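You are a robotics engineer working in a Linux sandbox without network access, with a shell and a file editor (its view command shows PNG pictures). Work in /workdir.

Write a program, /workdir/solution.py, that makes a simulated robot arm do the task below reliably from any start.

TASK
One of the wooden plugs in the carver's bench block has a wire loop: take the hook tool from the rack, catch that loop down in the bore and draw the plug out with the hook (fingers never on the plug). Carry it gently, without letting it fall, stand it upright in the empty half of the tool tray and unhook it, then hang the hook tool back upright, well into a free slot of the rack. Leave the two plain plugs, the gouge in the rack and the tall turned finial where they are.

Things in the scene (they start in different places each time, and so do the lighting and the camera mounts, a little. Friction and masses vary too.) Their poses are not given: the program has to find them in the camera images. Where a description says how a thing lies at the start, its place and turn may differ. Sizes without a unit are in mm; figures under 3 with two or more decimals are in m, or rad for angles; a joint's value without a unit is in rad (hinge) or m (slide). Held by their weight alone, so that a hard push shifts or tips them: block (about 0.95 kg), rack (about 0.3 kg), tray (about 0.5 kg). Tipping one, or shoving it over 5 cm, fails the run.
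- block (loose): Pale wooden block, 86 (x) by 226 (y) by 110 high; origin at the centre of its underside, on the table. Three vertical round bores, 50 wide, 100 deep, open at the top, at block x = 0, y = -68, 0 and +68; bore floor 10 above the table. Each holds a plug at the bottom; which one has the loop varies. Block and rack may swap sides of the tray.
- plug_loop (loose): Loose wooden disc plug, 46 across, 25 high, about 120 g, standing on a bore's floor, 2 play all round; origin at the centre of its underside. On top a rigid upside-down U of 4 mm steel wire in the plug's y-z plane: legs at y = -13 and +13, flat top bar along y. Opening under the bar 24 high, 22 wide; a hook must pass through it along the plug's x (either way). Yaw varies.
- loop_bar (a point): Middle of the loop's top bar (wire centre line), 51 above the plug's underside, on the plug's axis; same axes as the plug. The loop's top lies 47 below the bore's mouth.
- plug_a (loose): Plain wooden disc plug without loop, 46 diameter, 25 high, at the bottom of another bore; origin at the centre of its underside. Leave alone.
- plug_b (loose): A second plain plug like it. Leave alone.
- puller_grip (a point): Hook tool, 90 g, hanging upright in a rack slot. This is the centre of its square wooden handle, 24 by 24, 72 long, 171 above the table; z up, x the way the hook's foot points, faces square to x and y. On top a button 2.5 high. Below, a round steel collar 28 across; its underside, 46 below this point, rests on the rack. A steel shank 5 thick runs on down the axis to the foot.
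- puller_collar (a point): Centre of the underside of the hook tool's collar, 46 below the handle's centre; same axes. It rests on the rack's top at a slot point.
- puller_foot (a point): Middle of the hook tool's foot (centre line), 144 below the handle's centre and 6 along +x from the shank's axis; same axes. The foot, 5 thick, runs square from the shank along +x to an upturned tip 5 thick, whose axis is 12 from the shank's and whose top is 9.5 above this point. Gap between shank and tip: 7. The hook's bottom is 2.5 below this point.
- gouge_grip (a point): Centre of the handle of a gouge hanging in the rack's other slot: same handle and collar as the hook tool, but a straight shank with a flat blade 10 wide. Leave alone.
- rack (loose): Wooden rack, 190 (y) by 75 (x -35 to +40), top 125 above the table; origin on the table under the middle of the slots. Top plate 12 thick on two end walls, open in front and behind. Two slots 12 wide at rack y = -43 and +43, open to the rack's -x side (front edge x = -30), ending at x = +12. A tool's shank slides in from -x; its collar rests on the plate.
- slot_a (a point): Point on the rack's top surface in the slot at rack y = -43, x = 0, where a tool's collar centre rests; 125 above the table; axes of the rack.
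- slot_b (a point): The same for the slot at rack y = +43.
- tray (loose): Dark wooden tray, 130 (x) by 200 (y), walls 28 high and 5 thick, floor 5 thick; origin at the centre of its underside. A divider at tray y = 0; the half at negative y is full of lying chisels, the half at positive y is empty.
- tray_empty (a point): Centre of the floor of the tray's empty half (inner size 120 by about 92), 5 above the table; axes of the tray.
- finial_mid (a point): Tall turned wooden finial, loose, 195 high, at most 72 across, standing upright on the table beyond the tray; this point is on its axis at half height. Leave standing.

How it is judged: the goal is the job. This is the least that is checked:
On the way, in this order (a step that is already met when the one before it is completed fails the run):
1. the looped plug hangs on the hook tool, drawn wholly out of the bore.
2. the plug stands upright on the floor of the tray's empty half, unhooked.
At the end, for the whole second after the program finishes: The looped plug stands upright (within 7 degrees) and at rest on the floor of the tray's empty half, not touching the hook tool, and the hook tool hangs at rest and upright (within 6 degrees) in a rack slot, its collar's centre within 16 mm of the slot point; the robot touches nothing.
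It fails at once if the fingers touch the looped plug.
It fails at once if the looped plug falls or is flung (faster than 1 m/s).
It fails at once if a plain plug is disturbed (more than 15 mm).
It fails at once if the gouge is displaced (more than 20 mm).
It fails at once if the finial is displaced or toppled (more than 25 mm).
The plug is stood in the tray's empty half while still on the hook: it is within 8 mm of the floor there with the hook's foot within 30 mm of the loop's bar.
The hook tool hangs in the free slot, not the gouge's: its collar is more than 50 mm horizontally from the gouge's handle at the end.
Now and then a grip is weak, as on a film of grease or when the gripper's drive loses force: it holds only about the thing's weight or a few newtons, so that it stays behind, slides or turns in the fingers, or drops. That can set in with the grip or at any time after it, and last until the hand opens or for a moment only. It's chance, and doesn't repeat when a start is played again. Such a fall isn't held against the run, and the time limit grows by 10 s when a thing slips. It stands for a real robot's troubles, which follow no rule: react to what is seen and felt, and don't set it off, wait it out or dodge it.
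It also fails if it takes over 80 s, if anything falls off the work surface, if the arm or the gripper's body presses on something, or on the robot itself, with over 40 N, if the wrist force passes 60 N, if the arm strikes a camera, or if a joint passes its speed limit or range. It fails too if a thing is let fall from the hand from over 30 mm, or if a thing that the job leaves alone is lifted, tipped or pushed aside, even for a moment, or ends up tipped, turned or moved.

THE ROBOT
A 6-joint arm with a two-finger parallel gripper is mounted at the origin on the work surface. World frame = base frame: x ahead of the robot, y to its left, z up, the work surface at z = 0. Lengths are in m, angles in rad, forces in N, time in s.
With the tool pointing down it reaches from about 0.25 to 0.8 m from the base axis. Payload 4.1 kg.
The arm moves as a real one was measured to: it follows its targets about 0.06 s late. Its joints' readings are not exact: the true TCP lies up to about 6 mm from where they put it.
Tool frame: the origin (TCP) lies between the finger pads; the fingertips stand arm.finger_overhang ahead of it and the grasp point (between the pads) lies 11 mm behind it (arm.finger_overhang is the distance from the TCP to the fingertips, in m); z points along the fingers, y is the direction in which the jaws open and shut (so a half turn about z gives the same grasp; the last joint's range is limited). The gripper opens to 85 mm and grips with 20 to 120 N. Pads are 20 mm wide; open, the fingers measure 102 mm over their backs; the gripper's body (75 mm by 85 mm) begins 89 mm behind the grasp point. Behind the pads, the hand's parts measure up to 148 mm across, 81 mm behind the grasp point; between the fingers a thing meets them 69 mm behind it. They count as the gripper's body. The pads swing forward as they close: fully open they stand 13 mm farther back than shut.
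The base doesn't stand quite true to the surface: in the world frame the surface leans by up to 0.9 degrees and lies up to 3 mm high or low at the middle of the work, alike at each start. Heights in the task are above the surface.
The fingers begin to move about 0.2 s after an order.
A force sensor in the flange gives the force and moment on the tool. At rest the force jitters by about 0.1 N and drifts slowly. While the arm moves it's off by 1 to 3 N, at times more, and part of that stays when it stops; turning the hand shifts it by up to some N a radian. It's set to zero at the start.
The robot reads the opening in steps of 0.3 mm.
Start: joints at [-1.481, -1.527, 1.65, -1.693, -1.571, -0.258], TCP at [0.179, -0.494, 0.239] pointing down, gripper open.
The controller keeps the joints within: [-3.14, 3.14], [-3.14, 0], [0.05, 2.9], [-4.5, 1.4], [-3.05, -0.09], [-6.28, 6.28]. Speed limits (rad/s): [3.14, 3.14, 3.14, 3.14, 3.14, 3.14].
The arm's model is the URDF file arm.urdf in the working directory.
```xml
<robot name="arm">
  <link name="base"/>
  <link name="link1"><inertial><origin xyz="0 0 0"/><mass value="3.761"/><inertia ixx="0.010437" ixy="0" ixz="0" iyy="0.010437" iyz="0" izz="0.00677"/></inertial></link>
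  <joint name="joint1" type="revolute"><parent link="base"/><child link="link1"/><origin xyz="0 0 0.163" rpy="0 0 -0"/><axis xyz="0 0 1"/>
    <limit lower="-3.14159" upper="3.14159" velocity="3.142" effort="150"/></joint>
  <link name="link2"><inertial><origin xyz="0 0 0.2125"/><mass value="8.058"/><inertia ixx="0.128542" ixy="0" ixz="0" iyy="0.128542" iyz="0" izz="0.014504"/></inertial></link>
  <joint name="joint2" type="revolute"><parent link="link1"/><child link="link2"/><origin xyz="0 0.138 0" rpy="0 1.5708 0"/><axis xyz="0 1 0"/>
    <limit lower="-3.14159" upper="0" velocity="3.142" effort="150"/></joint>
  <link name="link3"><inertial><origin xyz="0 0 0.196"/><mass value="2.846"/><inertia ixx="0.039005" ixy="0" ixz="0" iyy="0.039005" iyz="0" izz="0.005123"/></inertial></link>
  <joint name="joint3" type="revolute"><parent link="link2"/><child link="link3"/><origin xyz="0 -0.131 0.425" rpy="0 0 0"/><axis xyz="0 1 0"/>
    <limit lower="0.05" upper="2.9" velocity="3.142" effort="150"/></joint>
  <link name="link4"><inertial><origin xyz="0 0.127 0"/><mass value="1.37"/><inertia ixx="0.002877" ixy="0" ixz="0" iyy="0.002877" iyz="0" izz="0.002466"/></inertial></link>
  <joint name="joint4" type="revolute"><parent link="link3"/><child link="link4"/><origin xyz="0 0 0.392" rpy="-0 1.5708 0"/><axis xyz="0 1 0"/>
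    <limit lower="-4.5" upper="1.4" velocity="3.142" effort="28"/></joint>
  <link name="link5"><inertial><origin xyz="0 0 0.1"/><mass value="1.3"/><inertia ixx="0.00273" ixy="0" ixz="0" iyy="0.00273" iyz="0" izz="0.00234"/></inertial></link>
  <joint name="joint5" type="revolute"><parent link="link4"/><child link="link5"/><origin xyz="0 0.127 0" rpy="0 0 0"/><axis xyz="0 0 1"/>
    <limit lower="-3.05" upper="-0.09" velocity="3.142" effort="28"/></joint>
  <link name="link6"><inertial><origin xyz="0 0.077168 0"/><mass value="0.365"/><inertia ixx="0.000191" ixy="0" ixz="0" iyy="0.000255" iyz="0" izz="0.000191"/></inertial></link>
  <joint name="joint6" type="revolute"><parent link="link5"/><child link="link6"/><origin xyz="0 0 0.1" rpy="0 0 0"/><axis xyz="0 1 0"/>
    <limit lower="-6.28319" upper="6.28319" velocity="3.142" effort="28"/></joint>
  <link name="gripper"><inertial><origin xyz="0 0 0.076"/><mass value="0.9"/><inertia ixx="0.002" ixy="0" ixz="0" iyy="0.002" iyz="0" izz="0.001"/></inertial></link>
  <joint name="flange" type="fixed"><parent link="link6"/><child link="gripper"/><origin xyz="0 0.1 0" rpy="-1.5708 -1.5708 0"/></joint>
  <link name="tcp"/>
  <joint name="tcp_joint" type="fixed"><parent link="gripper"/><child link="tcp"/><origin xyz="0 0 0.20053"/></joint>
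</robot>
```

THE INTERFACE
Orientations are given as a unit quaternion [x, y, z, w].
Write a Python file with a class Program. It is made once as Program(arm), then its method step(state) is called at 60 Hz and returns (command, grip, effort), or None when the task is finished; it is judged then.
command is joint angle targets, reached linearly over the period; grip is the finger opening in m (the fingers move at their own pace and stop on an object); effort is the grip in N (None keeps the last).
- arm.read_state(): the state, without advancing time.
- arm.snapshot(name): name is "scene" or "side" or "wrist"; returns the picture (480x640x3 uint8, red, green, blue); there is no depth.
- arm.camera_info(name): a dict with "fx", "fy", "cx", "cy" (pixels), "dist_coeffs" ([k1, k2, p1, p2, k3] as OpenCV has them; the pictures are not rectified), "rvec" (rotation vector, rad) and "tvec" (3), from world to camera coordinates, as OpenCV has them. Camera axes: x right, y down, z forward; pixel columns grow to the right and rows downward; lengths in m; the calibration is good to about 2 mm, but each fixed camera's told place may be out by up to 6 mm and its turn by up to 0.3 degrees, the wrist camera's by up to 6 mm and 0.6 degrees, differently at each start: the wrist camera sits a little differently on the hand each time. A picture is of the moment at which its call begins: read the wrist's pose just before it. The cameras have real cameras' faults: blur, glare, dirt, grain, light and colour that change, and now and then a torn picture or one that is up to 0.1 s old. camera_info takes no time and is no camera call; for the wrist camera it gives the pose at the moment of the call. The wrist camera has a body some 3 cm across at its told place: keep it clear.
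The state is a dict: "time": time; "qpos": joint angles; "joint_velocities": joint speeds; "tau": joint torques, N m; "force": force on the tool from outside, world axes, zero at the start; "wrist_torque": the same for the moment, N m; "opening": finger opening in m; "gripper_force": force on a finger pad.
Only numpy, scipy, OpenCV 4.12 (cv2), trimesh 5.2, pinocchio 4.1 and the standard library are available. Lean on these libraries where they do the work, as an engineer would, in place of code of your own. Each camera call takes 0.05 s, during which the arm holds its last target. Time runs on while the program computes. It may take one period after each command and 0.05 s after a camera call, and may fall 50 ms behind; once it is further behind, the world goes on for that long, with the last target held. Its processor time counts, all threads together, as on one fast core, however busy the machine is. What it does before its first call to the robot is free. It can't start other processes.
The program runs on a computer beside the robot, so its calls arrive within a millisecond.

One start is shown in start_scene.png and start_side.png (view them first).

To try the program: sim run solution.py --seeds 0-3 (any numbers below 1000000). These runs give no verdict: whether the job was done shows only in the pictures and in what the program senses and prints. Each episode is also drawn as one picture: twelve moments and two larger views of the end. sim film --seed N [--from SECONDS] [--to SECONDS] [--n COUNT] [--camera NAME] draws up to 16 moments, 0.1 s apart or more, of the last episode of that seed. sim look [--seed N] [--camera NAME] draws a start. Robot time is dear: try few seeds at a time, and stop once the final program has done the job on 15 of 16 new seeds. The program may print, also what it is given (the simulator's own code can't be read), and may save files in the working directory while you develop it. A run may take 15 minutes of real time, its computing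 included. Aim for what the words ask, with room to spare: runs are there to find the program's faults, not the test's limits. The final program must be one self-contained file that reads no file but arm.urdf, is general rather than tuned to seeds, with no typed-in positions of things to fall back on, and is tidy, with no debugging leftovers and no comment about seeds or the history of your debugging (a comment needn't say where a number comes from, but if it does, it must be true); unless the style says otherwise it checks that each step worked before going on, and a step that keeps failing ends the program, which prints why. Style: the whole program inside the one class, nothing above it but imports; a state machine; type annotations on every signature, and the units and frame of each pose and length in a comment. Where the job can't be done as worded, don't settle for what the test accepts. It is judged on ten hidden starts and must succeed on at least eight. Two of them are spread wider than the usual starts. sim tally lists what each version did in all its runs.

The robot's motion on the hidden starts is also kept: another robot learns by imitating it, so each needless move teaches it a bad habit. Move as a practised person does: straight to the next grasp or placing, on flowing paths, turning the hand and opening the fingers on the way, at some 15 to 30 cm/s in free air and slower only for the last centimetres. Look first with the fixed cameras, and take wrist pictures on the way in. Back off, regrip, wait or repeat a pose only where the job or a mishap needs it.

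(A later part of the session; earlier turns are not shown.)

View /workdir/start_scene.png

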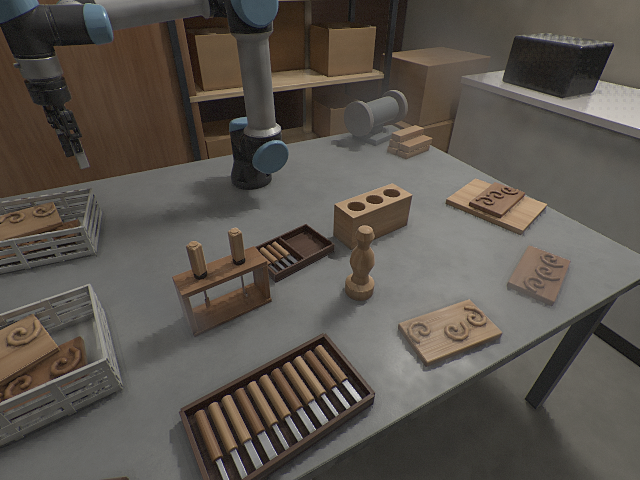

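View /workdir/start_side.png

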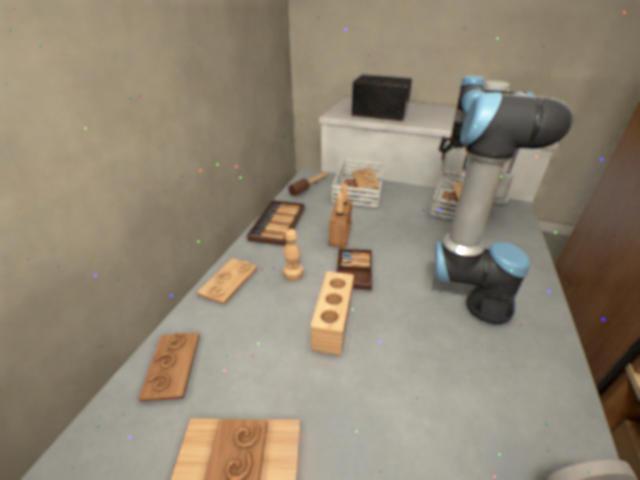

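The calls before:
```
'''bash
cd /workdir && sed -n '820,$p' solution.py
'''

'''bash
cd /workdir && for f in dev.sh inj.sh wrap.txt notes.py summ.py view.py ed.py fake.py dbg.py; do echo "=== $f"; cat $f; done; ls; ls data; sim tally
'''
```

```text
        enter, leave = cuts.min(3).max(2), cuts.max(3).min(2)
        return ((enter < leave) & (leave > 0)).any(1)

    def edge_profiles(self, view: View, shape: Shape, pose: np.ndarray, reach: int) -> tuple:
        eye = self.apply(np.linalg.inv(pose), view.pose[:3, 3])
        points, along, radius = shape.edges[:, :3], shape.edges[:, 3:6], shape.edges[:, 6:7]
        side = np.cross(along, eye - points)
        points = points + radius * side / np.linalg.norm(side, axis=1, keepdims=True)
        step = 1e-4
        moved = self.project(view, self.apply(pose, points[:, None] + step * np.vstack([np.zeros(3), np.eye(3)])))
        pixels, slope = moved[:, 0], (moved[:, 1:] - moved[:, :1]) / step
        tangent = np.einsum('nk,nkd->nd', along, slope)
        tangent /= np.linalg.norm(tangent, axis=1, keepdims=True) + 1e-9
        normal = tangent[:, ::-1] * (1, -1)
        shift = np.einsum('nkd,nd->nk', slope, normal)
        jacobian = np.c_[shift, np.cross(points, shift)]
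        seen = ((pixels > 4) & (pixels < (635, 475))).all(1) & ~self.hidden(points, eye, shape.solids)
        if view.clear is not None:
            seen &= self.sample(view.clear, pixels[None])[0] > 0
        if not seen.any():
            return np.zeros((0, 2 * reach + 1)), np.zeros((0, 6))
        pixels, normal, tangent = pixels[seen], normal[seen], tangent[seen]
        comb = pixels[:, None] + np.arange(-reach - 1, reach + 2)[:, None] * normal[:, None]
        colour = sum(self.sample(view.image, comb + k * tangent[:, None]) for k in (-2, 0, 2)) / 3
        level = colour.mean((1, 2))[:, None]
        if reach < 10:
            colour = colour ** 2 / (2 * level[..., None] + 1e-3)
        change = colour[:, 2:] - colour[:, :-2]
        between = colour[:, 1:-1] + 0.02
        shade = change.mean(2)
        tint = change - shade[..., None] * between / between.mean(2, keepdims=True)
        strength = np.sqrt(shade ** 2 + 3 * (tint ** 2).sum(2)) / (level + 0.15)
        darker = (shape.edges[seen, 7:] * shift[seen]).sum(1, keepdims=True)
        strength[shade * darker > 0] *= 0.15
        return strength, jacobian[seen]

    def fit(self, views: Sequence[View], shape: Shape, pose: np.ndarray, spread: Sequence[float], tries: int = 1500) -> tuple:
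        spread = np.asarray(spread, float)
        total = np.zeros(6)
        for stage in range(3 if tries else 2):
            searching = tries and stage == 0
            parts = [self.edge_profiles(v, shape, pose, 36 if searching else 4) for v in views]
            strength, jacobian = (np.vstack(p) for p in zip(*parts))
            if len(strength) < 12:
                return pose, 0.0
            jacobian = jacobian * spread
            move = self.search(strength, jacobian, tries) if searching else self.settle(strength, jacobian, total)
            total += move
            pose = pose @ self.frame(*(move * spread).reshape(2, 3))
        centre = strength[:, 3:6].max(1)
        return pose, float(np.mean(centre / (centre + 0.06) * (centre >= 0.9 * strength.max(1))))

    def search(self, strength: np.ndarray, jacobian: np.ndarray, tries: int) -> np.ndarray:
        keep = slice(None, None, 1 + len(strength) // 160)
        strength, jacobian = strength[keep], jacobian[keep].astype(np.float32)
        merit = (strength / (strength + 0.12)).astype(np.float32)
        count, width = merit.shape
        rows = np.arange(count) * width
        scale = np.sqrt((jacobian ** 2).mean(0)) + 1e-6
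        guesses = self.random.standard_normal((tries, 6)) * 1.2
        for slack, jitter in ((5, 2.0), (3, 1.0), (1, 0.5), (1, 0.0)):
            table = maximum_filter1d(merit, slack, axis=1).ravel()
            index = np.clip(guesses.astype(np.float32) @ jacobian.T + width / 2, 0, width - 1).astype(np.int32)
            score = table[index + rows].mean(1) - 0.004 * (guesses ** 2).sum(1)
            best = guesses[np.argsort(-score)[:12]]
            guesses = np.vstack([best, np.repeat(best, 30, 0) + self.random.standard_normal((360, 6)) * np.minimum(jitter / scale, 0.4 * jitter)])
        return best[0]

    @staticmethod
    def settle(strength: np.ndarray, jacobian: np.ndarray, total: np.ndarray) -> np.ndarray:
        rows, reach = np.arange(len(strength)), strength.shape[1] // 2
        peak = strength[:, 1:-1].argmax(1) + 1
        before, top, after = (strength[rows, peak + k] for k in (-1, 0, 1))
        offset = peak - reach + np.clip(0.5 * (before - after) / np.minimum(before - 2 * top + after, -1e-6), -0.5, 0.5)
        trust = top / (top + 0.08) * (top >= np.maximum(before, after))
        move = np.zeros(6)
        for _ in range(4):
            weight = trust / (1 + (offset - jacobian @ move) ** 2)
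            move = np.linalg.solve(jacobian.T @ (weight[:, None] * jacobian) + np.eye(6), jacobian.T @ (weight * offset) - total)
        return move

    def make_view(self, info: dict, picture: np.ndarray) -> View:
        image = cv2.GaussianBlur(picture.astype(np.float32), (5, 5), 0.9)
        image /= np.median(image[::12, ::12]) + 1
        matrix = np.array([[info['fx'], 0, info['cx']], [0, info['fy'], info['cy']], [0, 0, 1]])
        return self.View(image, np.linalg.inv(self.frame(info['tvec'], info['rvec'])), matrix, np.asarray(info['dist_coeffs']))

    def level_map(self, view: View, image: np.ndarray, height: float) -> np.ndarray:
        rows, columns = self.GRID
        x, y = np.meshgrid(np.arange(1.5, columns, 4), np.arange(1.5, rows, 4))
        points = np.dstack([self.CORNER[0] + self.CELL * x, self.CORNER[1] + self.CELL * y, np.full_like(x, height)])
        return self.sample(image, cv2.resize(self.project(view, points), (columns, rows)))

    def edge_directions(self, view: View, height: float) -> np.ndarray:
        logs = np.log(self.level_map(view, view.image, height) + 0.12)
        flat = np.dstack([logs.mean(2), 2 * (logs[..., 0] - logs[..., 2])])
        slope = cv2.Sobel(flat, -1, 1, 0, scale=1 / 8) + 1j * cv2.Sobel(flat, -1, 0, 1, scale=1 / 8)
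        doubled = (slope ** 2).sum(2)
        smooth = cv2.GaussianBlur(np.dstack([doubled.real, doubled.imag, (abs(slope) ** 2).sum(2)]), (0, 0), 0.9)
        energy = smooth[..., 2] + 0.7 * cv2.blur(smooth[..., 2], (7, 7)) + 6e-4
        return (smooth[..., 0] + 1j * smooth[..., 1]) / energy

    def candidates(self, views: Sequence[View], edges: np.ndarray, allowed: np.ndarray) -> list:
        heights = np.unique(edges[:, 2].round(4))
        spectra = [fft.fft2(sum(self.edge_directions(v, z) for v in views)) for z in heights]
        yaws = np.radians(np.arange(-90, 90, 5))
        scores = []
        for yaw in yaws:
            total = 0
            for z, spectrum in zip(heights, spectra):
                part = edges[abs(edges[:, 2] - z) < 1e-4]
                place = (part[:, 0] + 1j * part[:, 1]) * np.exp(1j * yaw) / self.CELL
                stencil = np.zeros(self.GRID, np.complex64)
                np.add.at(stencil, (place.imag.round().astype(int), place.real.round().astype(int)),
                          -((part[:, 3] + 1j * part[:, 4]) * np.exp(1j * yaw)) ** 2)
                total = total + spectrum * fft.fft2(stencil).conj()
            scores.append(fft.ifft2(total).real)
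        scores = np.array(scores)
        scores[:, ~allowed] = -np.inf
        poses = []
        for _ in range(5):
            k, row, column = np.unravel_index(scores.argmax(), scores.shape)
            poses.append(self.frame((*np.add(self.CORNER, (self.CELL * column, self.CELL * row)), 0), (0, 0, yaws[k])))
            scores[max(k - 3, 0):k + 4, max(row - 5, 0):row + 6, max(column - 5, 0):column + 6] = -np.inf
        return poses

    def look_fixed(self, name: str, count: int) -> View:
        return self.make_view(self.arm.camera_info(name), np.mean([self.arm.snapshot(name) for _ in range(count)], 0))

    def look(self) -> View:
        state = self.arm.read_state()
        view = self.make_view(self.arm.camera_info("wrist"), self.arm.snapshot("wrist"))
        view.hand = self.forward(state["qpos"])
        view.pose = view.hand @ self.mount @ np.linalg.inv(view.hand) @ view.pose
        view.clear = np.ones((480, 640), np.uint8)
        half = state["opening"] / 2
        tip = 0.008 - 0.013 * (half / 0.0425) ** 2
        parts = [(view.hand, x, np.multiply(side, y), z) for side in (-1, 1) for x, y, z in (
            ((-0.011, 0.011), (half, half + 0.01), (tip + 0.002, -0.08)),
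            ((-0.009, 0.009), (half + 0.004, half + 0.018), (tip - 0.04, -0.08)),
            ((-0.03, 0.014), (half + 0.002, 0.074), (tip - 0.075, -0.11)),
            ((-0.03, 0.012), (0, 0.04), (-0.105, -0.11)))]
        if self.holding:
            tool, wire = view.hand @ self.tool @ self.frame(turn=(0, 0, self.foot_turn)), (-0.004, 0.004)
            parts += [(tool, (-0.015, 0.015), (-0.015, 0.015), (-0.046, 0.038)), (tool, wire, wire, (-0.146, 0)),
                      (tool, (0, 0.016), wire, (-0.146, -0.135))]
        for pose, *box in parts:
            corners = self.project(view, self.apply(pose, list(product(*box))))
            cv2.fillConvexPoly(view.clear, cv2.convexHull(corners.astype(np.int32)), 0)
        return view

    def calibrate(self, view: View) -> None:
        fingers, quality = self.fit([self.bare(view)], self.finger_shape, view.hand, [0.004] * 3 + [0.006] * 3, 6000)
        self.note('fingers', np.linalg.inv(view.hand) @ fingers, quality)
        if quality > self.mount_quality + 0.05:
            self.mount, self.mount_quality = np.linalg.inv(fingers) @ view.hand @ self.mount, quality
            view.pose = view.hand @ np.linalg.inv(fingers) @ view.pose

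    def sight(self, view: View, shape: Shape, pose: np.ndarray, spread: float, surprise: float) -> Action:
        sightings = []
        for attempt in range(3):
            if attempt:
                yield from self.until_left(-0.12)
                yield from self.tick()
                view, spread = self.look(), 0.008
            found, quality = self.fit([view], shape, pose, (spread, spread, spread / 2, 0.004, 0.004, 4 * spread), 3000)
            self.note('sight', found, quality)
            sightings.append((quality + 0.05 * attempt, view, found))
            if quality > 0.45 and (attempt or np.linalg.norm((found - pose) @ (0, 0, 0.1, 1)) < surprise):
                break
        quality, view, found = max(sightings, key=lambda sighting: sighting[0])
        if quality < 0.35:
            raise self.Failure("the wrist camera does not find the thing where the fixed cameras saw it")
        return view, found

    def bare(self, view: View) -> View:
        return self.View(view.image, view.pose, view.matrix, view.distortion, view.hand)

    def locate(self, views: Sequence[View], plan: np.ndarray, shape: Shape, allowed: np.ndarray) -> tuple:
        fits = [self.fit(views, shape, pose, (0.008, 0.008, 0.002, 0, 0, 0.06), 300) for pose in self.candidates(views, plan, allowed)]
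        return max(fits, key=lambda fit: fit[1])

    def orient_tray(self, views: Sequence[View]) -> np.ndarray:
        x, y = np.meshgrid(np.linspace(-0.045, 0.045, 24), np.linspace(0.015, 0.085, 24))
        options = [self.tray, self.tray @ self.frame(turn=(0, 0, np.pi))]
        stripes = np.zeros(2)
        for (k, pose), view in product(enumerate(options), views):
            pixels = self.project(view, self.apply(pose, np.dstack([x, y, np.full_like(x, 0.018)])))
            shade = np.log(self.sample(view.image, pixels).mean(2) + 0.1)
            stripes[k] += np.median(abs(shade[2:] - shade[:-2]))
        self.note('halves', stripes)
        return options[stripes.argmin()]

    def locate_finial(self, views: Sequence[View], allowed: np.ndarray) -> np.ndarray:
        woods = []
        for view in views:
            warmth = (view.image[..., 0] - view.image[..., 2]) / (view.image.sum(2) + 0.1)
            woods.append(np.clip(warmth - np.median(self.level_map(view, warmth, 0)[::4, ::4]), 0, 0.05))
        solid = [np.min([self.level_map(v, w, z) for v, w in zip(views, woods)], 0) for z in (0.02, 0.06, 0.1, 0.14, 0.18)]
        score = cv2.GaussianBlur(np.mean(solid, 0) + np.min(solid, 0), (0, 0), 2.5) * allowed
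        fits = []
        for _ in range(5):
            peak = self.cells[np.unravel_index(score.argmax(), self.GRID)]
            score[np.linalg.norm(self.cells - peak, axis=2) < 0.04] = 0
            fits.append(self.fit(views, self.finial_shape, self.frame((*peak, 0)), (0.012, 0.012, 0.002, 0, 0, 0), 300))
        self.note('finials', [f[1] for f in fits])
        return max(fits, key=lambda fit: fit[1])[0]

    def fit_hanging(self, view: View, slot: float) -> tuple:
        pose = self.rack @ self.frame((0, slot, self.HANDLE_HEIGHT))
        yaws = np.radians(np.arange(0, 180, 3))
        across, along = np.meshgrid(np.arange(-36, 37) * 0.0005, np.linspace(-0.007, 0.007, 10))
        places = ((across + 1j * along) * np.exp(1j * yaws)[:, None, None]).reshape(-1, 73)
        points = np.dstack([places.real, places.imag, np.full(places.shape, 0.034)])
        for _ in range(2):
            patch = np.log(self.sample(view.image, self.project(view, self.apply(pose, points))) + 0.1)
            slope = np.diff((patch @ (-0.7, 1.15, -0.3)).reshape(len(yaws), 10, 73).mean(1), axis=1)
            faces = np.maximum(slope[:, :24], 0) ** 2 + np.maximum(-slope[:, 48:], 0) ** 2
            score = faces.max(1).reshape(2, -1).sum(0)
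            k = score.argmax()
            centre = (faces[k].argmax() - 11.5 + 1j * (faces[k + 30].argmax() - 11.5)) * 0.0005 * np.exp(1j * yaws[k])
            pose = pose @ self.frame((centre.real, centre.imag, 0))
        yaw = self.wrap(np.angle(((score - score.min()) ** 3 * np.exp(4j * yaws[:30])).sum()) / 4, np.pi / 2)
        self.note('yaw', np.degrees(yaw), np.degrees(self.wrap(yaws[k], np.pi / 2)), score.max() / score.min())
        pose = self.rack @ self.frame((0, slot, self.HANDLE_HEIGHT), (0, 0, yaw))
        return self.fit([view], self.handle_shape, pose, (0.003, 0.003, 0.0003, 0.001, 0.001, 0.01), 800)

    def locate_tool(self, views: Sequence[View], foot: np.ndarray) -> tuple:
        guesses = [guess for view in views for guess in self.lying_guesses(view, foot)]
        if self.gap(self.rack, (0.04, 0.095), foot[:2]) < 0.03:
            guesses += [self.rack @ self.frame((x, self.slot, self.HANDLE_HEIGHT), (0, 0, self.yaw(self.hanging) - self.yaw(self.rack)))
                        for x in (0, -0.012, -0.024)]
        if self.bore is not None and self.gap(self.block, (0.043, 0.113), foot[:2]) < 0.03:
            mouth = self.apply(self.block, (0, self.BORES[self.bore], 0.11))
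            for bearing, lean in product(np.radians(np.arange(0, 360, 24)), (0.1, 0.28, 0.46)):
                outward = np.array([np.cos(bearing), np.sin(bearing), 0])
                rim = self.frame(mouth + 0.021 * outward, lean * np.cross((0, 0, 1), outward))
                guesses.append(rim @ self.frame((0, 0, self.FOOT_DROP - 0.072 / np.cos(lean)), (0, 0, self.yaw(self.hanging))))
        fits = [self.fit(views, self.tool_shapes[0], guess, (0.006, 0.006, 0.005, 0.08, 0.08, 0.05), 2500) for guess in guesses]
        best = sorted(fits, key=lambda fit: -fit[1])[:3]
        self.note('guesses', [f[1] for f in fits])
        fits = [self.fit(views, self.tool_shapes[0], pose @ self.frame(turn=(0, 0, roll)), (0.003, 0.003, 0.003, 0.03, 0.03, 0.1), 1000)
                for pose, _ in best for roll in np.radians([0, -22, 22, 45])]
        pose, quality = max(fits, key=lambda fit: fit[1])
        if pose[2, 2] < 0.7:
            feet = [self.fit(views, shape, pose, (0.0005, 0.0005, 0.0005, 0.005, 0.005, 0), 0)[1] for shape in self.tool_shapes[1:]]
            self.note('feet', feet)
            self.foot_direction = (pose @ self.frame(turn=(0, 0, np.argmax(feet) * np.pi / 2)))[:3, 0]
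        return pose, quality

    def lying_guesses(self, view: View, centre: np.ndarray) -> list:
        cell, level = 0.0025, self.table_level(centre) + 0.02
        x, y = np.meshgrid(*(c + np.arange(-120, 121) * cell for c in centre[:2]))
        pixels = self.project(view, np.dstack([x, y, np.full_like(x, level)]))
        colour = self.sample(view.image, pixels)
        seen = (self.sample(view.clear, pixels) > 0) & ((pixels > 0) & (pixels < (639, 479))).all(2)
        pale, bright = (colour[..., 1] - colour[..., 2]) * seen, colour.mean(2)
        u, v = np.meshgrid(*[np.arange(-20, 21) * cell] * 2)
        bearings = np.radians(np.arange(0, 360, 10))
        scores = []
        for bearing in bearings:
            local = (u + 1j * v) * np.exp(-1j * bearing)

            def mean(image: np.ndarray, along: tuple, across: tuple) -> np.ndarray:
                patch = (local.real > along[0]) & (local.real < along[1]) & (local.imag > across[0]) & (local.imag < across[1])
                return cv2.filter2D(image, -1, patch / patch.sum())
            flanks = np.maximum(mean(pale, (-0.03, 0.03), (0.016, 0.026)), mean(pale, (-0.03, 0.03), (-0.026, -0.016)))
            collar = mean(bright, (-0.034, -0.02), (-0.009, 0.009)) - mean(bright, (-0.046, -0.038), (-0.009, 0.009))
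            scores.append(np.maximum(mean(pale, (-0.032, 0.032), (-0.01, 0.01)) - flanks, 0) * collar)
        scores = np.array(scores)
        guesses = []
        for _ in range(5):
            k, row, column = np.unravel_index(scores.argmax(), scores.shape)
            guesses.append(self.frame((x[row, column], y[row, column], level), (0, 0, bearings[k])) @ self.frame(turn=(0, np.pi / 2, 0)))
            scores[np.cos(bearings - bearings[k]) > 0, max(row - 6, 0):row + 7, max(column - 6, 0):column + 7] = 0
        return guesses

    def blade_evidence(self, view: View, slot: float) -> float:
        step = 0.00025
        across, z = np.meshgrid(np.arange(-50, 51) * step, np.r_[np.linspace(0.061, 0.077, 12), np.linspace(0.038, 0.054, 12)])
        strip = self.sample(view.image, self.project(view, self.apply(self.rack, np.dstack([0 * z, slot + across, z]))))
        slope = cv2.Sobel(cv2.GaussianBlur(np.log(strip + 0.1), (9, 1), 0), -1, 1, 0, ksize=1)
        slope = np.concatenate([slope, 3 * (slope - slope.mean(2, keepdims=True))], 2)
        opposed = -(slope[:12, 24:57] * slope[:12, 44:77]).sum(2)
        centre = 34 + np.sqrt(np.maximum(opposed, 0)).sum(0).argmax()
        offsets = np.arange(4, 30)
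        growth = []
        for side in (-1, 1):
            edge = np.linalg.norm(slope[:, centre + side * offsets].reshape(2, 4, 3, len(offsets), 6).mean(2), axis=3).mean(1)
            weight = (edge - edge.min(1, keepdims=True)) ** 4 + 1e-20
            shank, end = weight @ offsets / weight.sum(1) * step
            growth.append(end - min(shank, 0.0032))
        pairs = [-(slope[12:, 34 - k:67 - k, :3] * slope[12:, 34 + k:67 + k, :3]).sum(2).mean(0) for k in (10, 18, 22)]
        narrow, wide = (p[max(centre - 40, 0):centre - 27].max() for p in (pairs[0], np.maximum(*pairs[1:])))
        self.note('side', min(growth) * 1000, (wide - narrow) / (abs(wide) + abs(narrow) + 1e-4))
        return min(growth) + 0.002 * (wide - narrow) / (abs(wide) + abs(narrow) + 1e-4)

    def measure_grip(self) -> None:
        view = self.bare(self.look())
        pose, quality = self.fit([view], self.butt_shape, view.hand @ self.tool, (0, 0.002, 0, 0, 0, 0), 200)
        if quality > 0.35:
            self.tool = np.linalg.inv(view.hand) @ pose
        self.note('grip', self.tool, quality)

    def slide_in_rack(self, view: View) -> float:
        fits = [self.fit([self.bare(view)], self.butt_shape, view.hand @ self.tool @ self.frame((0, 0, -slide)),
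                         (0, 0, 0.003, 0, 0, 0), 100) for slide in (0, 0.007, 0.014)]
        pose, _ = max(fits, key=lambda fit: fit[1])
        self.note('slide', (np.linalg.inv(view.hand) @ pose - self.tool)[2, 3] * 1000, [f[1] for f in fits])
        return (np.linalg.inv(view.hand) @ pose - self.tool)[2, 3]

    def foot_evidence(self, view: View) -> np.ndarray:
        across, along = np.meshgrid(np.arange(-16, 17) * 0.0005, np.linspace(0.006, 0.013, 8))
        evidence = np.zeros(4)
        for quarter in (0, 2, 3):
            points = self.apply(view.hand @ self.tool @ self.frame(turn=(0, 0, quarter * np.pi / 2)),
                                np.dstack([along, across, np.full_like(along, -self.FOOT_DROP)]))
            strip = np.log(self.sample(view.image, self.project(view, points)) + 0.1)
            ridge = ((strip[:, 12:-12] - strip[:, 2:-22]) * (strip[:, 12:-12] - strip[:, 22:-2])).sum(2)
            evidence[quarter] = np.sqrt(np.maximum(ridge, 0)).mean(0).max()
        return evidence

    def check_tool(self, view: View, search: bool = False) -> float:
        view, before = self.bare(view), self.tool
        shape = self.held_shapes[round(self.foot_turn / (np.pi / 2)) % 4]
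        pose, quality = self.fit([view], shape, view.hand @ before, (0, 0, 0.002, 0.008, 0.005, 0), 300)
        if search or quality < 0.48:
            pads = self.frame((0, 0, -0.011))
            guesses = [view.hand @ pads @ self.frame(turn=(0, lean, 0)) @ np.linalg.inv(pads) @ before @ self.frame((0, 0, -slide))
                       for slide, lean in product((0, 0.01, 0.02, 0.03, 0.04), (0, -0.08, 0.08, -0.2, 0.2, -0.35, 0.35))]
            fits = [self.fit([view], shape, guess, (0, 0.001 + 0.002 * search, 0.004, 0.04, 0.005, 0), 150) for guess in guesses]
            other, merit = max(fits, key=lambda fit: fit[1])
            self.note('wide', np.linalg.inv(view.hand) @ other, merit)
            if merit > quality + (0 if search else 0.12):
                pose, quality = other, merit
        if quality > 0.3:
            self.tool = np.linalg.inv(view.hand) @ pose
        self.note('tool', self.tool, self.apply(self.tool, (0, 0, -self.FOOT_DROP)) * 1000, quality)
        return self.tool[2, 3] - before[2, 3]

    def plug_on_hook(self, view: View) -> float:
        hook = view.hand @ self.tool @ self.frame(turn=(0, 0, self.foot_turn))
        bar = self.frame(self.apply(hook, (0.006, 0, 0.0045 - self.FOOT_DROP)))
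        pose, quality = self.fit([view], self.plug_shape, bar, (0.0015, 0.0015, 0, 0, 0, 0), 200)
        self.note('hooked', np.linalg.inv(bar) @ pose, quality)
        return quality * (np.linalg.norm(pose[:3, 3] - bar[:3, 3]) < 0.006)

    def bar_scores(self, view: View, bore: float) -> np.ndarray:
        across, along = np.meshgrid(np.arange(-17, 18) * 0.0005, np.linspace(-0.011, 0.011, 12))
        places = ((across + 1j * along) * np.exp(1j * self.BAR_YAWS)[:, None, None]).reshape(-1, 35)
        points = np.dstack([places.real, bore + places.imag, np.full(places.shape, 0.01 + self.BAR_HEIGHT)])
        pixels = self.project(view, self.apply(self.block, points))
        steel = (self.sample(view.image, pixels) @ (-0.3, 0, 1)).reshape(-1, 12, 35)
        ridge = np.minimum(steel[..., 9:-9] - steel[..., :-18], steel[..., 9:-9] - steel[..., 18:])
        clear = self.sample(view.clear, pixels).reshape(-1, 12, 35)[..., 9:-9]
        return (np.sign(ridge) * np.sqrt(abs(ridge)) * clear).sum(1) / np.maximum(clear.sum(1), 9)

    def loop_pose(self) -> np.ndarray:
        score = self.bars[self.bore]
        weight = np.maximum(score - 0.75 * score.max(), 0) + 1e-12
        yaw = np.angle(weight.sum(1) @ np.exp(2j * self.BAR_YAWS)) / 2
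        sides = np.sign(np.cos(yaw - self.BAR_YAWS))
        offset = np.clip(sides @ weight @ np.arange(-8, 9) * 0.0005 / weight.sum(), -0.002, 0.002)
        loop = self.block @ self.frame((0, self.BORES[self.bore], 0.01 + self.BAR_HEIGHT), (0, 0, yaw)) @ self.frame((offset, 0, 0))
        return loop @ self.frame(turn=(0, 0, np.pi * (np.cos(self.yaw(loop) - self.heading()) < 0)))
```

```text
=== dev.sh
#!/bin/bash
# dev.sh seeds tag [extra-class-body-file]
cat solution.py wrap.txt > dev.py; [ -n "$3" ] && cat $3 >> dev.py
./run.sh dev.py $1 ${2:-r}
=== inj.sh
#!/bin/bash
# inj.sh seed tag state delay duration [opening]
cat > x_$2.txt <<F
    t0=None
    def tamper(s,st,r):
        if s.cur=='$3' and s.t0 is None: s.t0=st['time']
        if s.t0 is not None and 0<=st['time']-s.t0-$4<$5 and r[1]<0.01: return r[0],${6:-0.028},r[2]
        return r
F
./dev.sh $1 $2 x_$2.txt
=== wrap.txt


import pickle as _pk, time as _tm, os as _os
from scipy.spatial.transform import Rotation as _Rot
_Base=Program
class _Arm:
    def __init__(s,arm): s.a=arm
    def __getattr__(s,n): return getattr(s.a,n)
    def snapshot(s,n):
        st=s.a.read_state(); i=s.a.camera_info(n); im=s.a.snapshot(n)
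        s.p.dump('pics',(n,i,im,st,s.p.snapstate())); return im
def _f(a):
    if isinstance(a,np.ndarray) and a.shape==(4,4): return str(np.r_[a[:3,3]*1000,np.degrees(_Rot.from_matrix(a[:3,:3]).as_euler('xyz'))].round(1).tolist())
    if isinstance(a,(list,tuple)): return '('+' '.join(_f(x) for x in a)+')'
    if isinstance(a,np.ndarray): return str(a.round(2).tolist())
    if isinstance(a,(float,np.floating)): return '%.2f'%a
    return str(a)
class Program(_Base):
    #EXTRA
    def __init__(s,arm):
        f='data/tmp_%d.pkl'%_tm.time_ns(); print('FILE',f); s.file=open(f,'wb'); a=_Arm(arm); a.p=s; s.cur=''
        _Base.__init__(s,a)
    def dump(s,k,v): _pk.dump((k,v),s.file); s.file.flush()
    def snapstate(s):
        d={k:np.copy(getattr(s,k)) for k in ('mount','rack','block','tray','tool','hanging','loop','slot','bore','finial','holding','foot_turn') if getattr(s,k,None) is not None}; d['state']=s.cur; return d
    def note(s,*a):
        if len(a)==1: s.cur=a[0]; s.dump('end',s.snapstate())
        l='%.2f '%s.sensed['time']+' '.join(_f(x) for x in a); s.dump('notes',l)
    def step(s,st):
        try: r=_Base.step(s,st)
        except Exception:
            import traceback; print(traceback.format_exc()); r=None
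        if r is None: s.dump('end',s.snapstate()); s.dump('notes','%.2f END'%st['time']); return None
        r=s.tamper(st,r)
        s.dump('log',(st,np.copy(r[0]),r[1],s.cur))
        return r
    def tamper(s,st,r): return r
=== notes.py
import sys,pickle
def read(f):
    d={'pics':[],'log':[],'notes':[]}
    with open(f'data/{f}.pkl','rb') as h:
        while True:
            try: r=pickle.load(h)
            except Exception: break
            if isinstance(r,dict): return r
            if r[0]=='end': d['end']=r[1]
            else: d[r[0]].append(r[1])
    return d
if __name__=='__main__':
    for f in sys.argv[1:]:
        print('==',f); print('\n'.join(l for l in read(f)['notes'] if l.split()[1] not in('side','halves','finials','survey')))
=== summ.py
import sys,re
from notes import read
import numpy as np
for f in sys.argv[1:]:
    d=read(f); N=d['notes']; print('==',f,' '.join(l.split()[1] for l in N if len(l.split())==2),N[-1].split()[0])
    g=lambda k:[l.split(' ',2)[2] for l in N if l.split()[1]==k and len(l.split())>2]
    print('   blades',g('blades'),'bars',g('bars'),'feet',g('feet'),'left',g('left'),'slide',[s.split()[0] for s in g('slide')],'grip',g('grip')[::2])
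    print('   q',[s.split()[-1] for s in g('sight')],'fingers',[s.split()[-1] for s in g('fingers')],'hooked',[s.split()[-1] for s in g('hooked')],'plug',[s.split()[-1] for s in g('plug')],'hanging',g('hanging'))
    print('   tool',[(s.split(', ')[2],s.split()[-1]) for s in g('tool')],'wide',len(g('wide')),'felt',g('felt'),g('bump'),'minF',min([l[0]['gripper_force'] for l in d['log'] if l[3] in('unrack','find_loop','catch','draw','place','unhook')]+[99]))
=== view.py
import sys
from fake import *
def load(f):
    d=__import__('notes').read(f); P=Program(None); out=[]
    W=[p for p in d['pics']]
    for k,p in enumerate(W):
        if p[0]!='wrist': continue
        class A:
            read_state=lambda s:p[3]; camera_info=lambda s,n:p[1]; snapshot=lambda s,n:p[2]
        P.holding=bool(p[4].get("holding",0)); P.tool=p[4].get("tool"); P.arm=A(); P.mount=d['end']['mount']
        out.append((P.look(),p[2],p[4],W[k+1][4] if k+1<len(W) else d['end'],p[3]))
    return P,d,out
if __name__=='__main__':
    P,d,V=load(sys.argv[1]); ims=[]
    for v,im,before,after,st in V[1:]:
        im=show(im); n=before['state']
        if len(sys.argv)<3:
            cv2.drawContours(im,cv2.findContours(1-v.clear,cv2.RETR_EXTERNAL,cv2.CHAIN_APPROX_SIMPLE)[0],-1,(255,0,0),1)
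            if n in('choose_tool','reach'): draw(P,im,v,P.rack_shape,after['rack']); draw(P,im,v,P.handle_shape,after.get('hanging',np.eye(4)))
            elif 'tool' in after: draw(P,im,v,P.held_shapes[0],v.hand@after['tool'])
        cv2.putText(im,'%s %.1f'%(n,st['time']),(5,20),0,.7,(0,0,255),2); ims.append(im)
    grid(ims,3 if len(ims)<10 else 4)
=== ed.py
class Ed:
    def __init__(s,f='solution.py'): s.f=f; s.s=open(f).read()
    def cut(s,a,b,new):
        i=s.s.index(a); j=s.s.index(b,i); s.s=s.s[:i]+new+s.s[j:]
    def rep(s,a,b):
        assert a in s.s, a
        s.s=s.s.replace(a,b)
    def save(s): open(s.f,'w').write(s.s)
=== fake.py
from dbg import *
exec(open('solution.py').read())
class Fake:
    def __init__(s,d): s.d=d; s.finger_overhang=0.008
    def read_state(s): return s.d['state'] if 'state' in s.d else s.d['pics'][0][3]
    def camera_info(s,n): return [p for p in s.d['pics'] if p[0]==n][0][1]
    def snapshot(s,n): return [p for p in s.d['pics'] if p[0]==n][0][2]
def surveyed(f):
    d=pickle.load(open(f,'rb')); a=Fake(d); P=Program(a); P.sensed=a.read_state(); P.joints=P.sensed['qpos']
    for _ in P.survey(): pass
    return P,d
=== dbg.py
from common import *
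import time
def show(im): return np.ascontiguousarray(np.clip(im*(235/np.percentile(im,99)),0,255).astype(np.uint8)[:,:,::-1])
def draw(P,im,v,shape,pose,sc=1,col=(0,255,0),off=(0,0)):
    eye=P.apply(np.linalg.inv(pose),v.pose[:3,3]); pts,al,r=shape.edges[:,:3],shape.edges[:,3:6],shape.edges[:,6:7]
    side=np.cross(al,eye-pts); pts=pts+r*side/np.linalg.norm(side,axis=1,keepdims=True)
    pts=pts[~P.hidden(pts,eye,shape.solids)]
    for u in (P.project(v,P.apply(pose,pts))-off+.5)*sc-.5: cv2.circle(im,(int(round(u[0])),int(round(u[1]))),0 if sc<1.5 else 1,col,-1)
def grid(ims,n,f='pics/z.png'):
    ims=list(ims)
    while len(ims)%n: ims.append(np.zeros_like(ims[0]))
    cv2.imwrite(f,np.vstack([np.hstack(ims[i:i+n]) for i in range(0,len(ims),n)]))
def vec(T): return np.r_[T[:3,3]*1000,np.degrees(Rot.from_matrix(T[:3,:3]).as_euler('xyz'))].round(1)
a.py
arm.urdf
coarse.py
common.py
core.py
data
dbg.py
dev.py
dev.sh
ed.py
fake.py
head.txt
inj.sh
last.log
looks
notes.py
pics
plot.py
probe0.py
probe1.py
probe2.py
run.sh
solution.py
start_scene.png
start_side.png
strips.py
summ.py
v1.py
view.py
wrap.txt
x_da.txt
x_db.txt
x_dc.txt
x_dd.txt
x_probe.txt
da_5.pkl
db_1.pkl
dc_9.pkl
dd_7.pkl
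p_7.pkl
p_8.pkl
r_0.pkl
r_1.pkl
r_2.pkl
r_3.pkl
r_5.pkl
r_6.pkl
r_7.pkl
r_9.pkl
s_0.pkl
s_1.pkl
s_14.pkl
s_15.pkl
s_16.pkl
s_17.pkl
s_18.pkl
s_5.pkl
s_6.pkl
s_7.pkl
s_8.pkl
s_9.pkl
v_5.pkl
v_6.pkl
v_7.pkl
w_17.pkl
w_5.pkl
versions 1-1: 2 runs
version 2, probe0.py: 10 runs, on seeds 5-9,14-18; peak wrist force 0 N, highest fall 0 mm, largest shift of a thing to be left alone 0 mm
version 3, probe1.py: 3 runs, on seeds 5-7; peak wrist force 2 N, highest fall 0 mm, largest shift of a thing to be left alone 0 mm
version 4, probe2.py: 2 runs, on seeds 5,17; peak wrist force 4 N, highest fall 0 mm, largest shift of a thing to be left alone 0 mm
version 5, dev.py: 1 runs, on seeds 5; peak wrist force 4 N, highest fall 1 mm, largest shift of a thing to be left alone 0 mm
version 6, dev.py: 4 runs, on seeds 6-9; peak wrist force 60 N, highest fall 2 mm, largest shift of a thing to be left alone 0 mm
version 7, dev.py: 2 runs, on seeds 7-8; peak wrist force 16 N, highest fall 53 mm, largest shift of a thing to be left alone 0 mm
version 8, dev.py: 4 runs, on seeds 0-3; peak wrist force 8 N, highest fall 1 mm, largest shift of a thing to be left alone 0 mm
version 9, dev.py: 1 runs, on seeds 5; peak wrist force 9 N, highest fall 110 mm, largest shift of a thing to be left alone 0 mm
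version 10, dev.py: 1 runs, on seeds 1; peak wrist force 9 N, highest fall 90 mm, largest shift of a thing to be left alone 0 mm
version 11, dev.py: 1 runs, on seeds 9; peak wrist force 4 N, highest fall 30 mm, largest shift of a thing to be left alone 0 mm
version 12, dev.py: 1 runs, on seeds 7; peak wrist force 8 N, highest fall 119 mm, largest shift of a thing to be left alone 0 mm
version 13, dev.py: 1 runs, on seeds 5; peak wrist force 20 N, highest fall 107 mm, largest shift of a thing to be left alone 0 mm
The program as it stands hasn't run.
```

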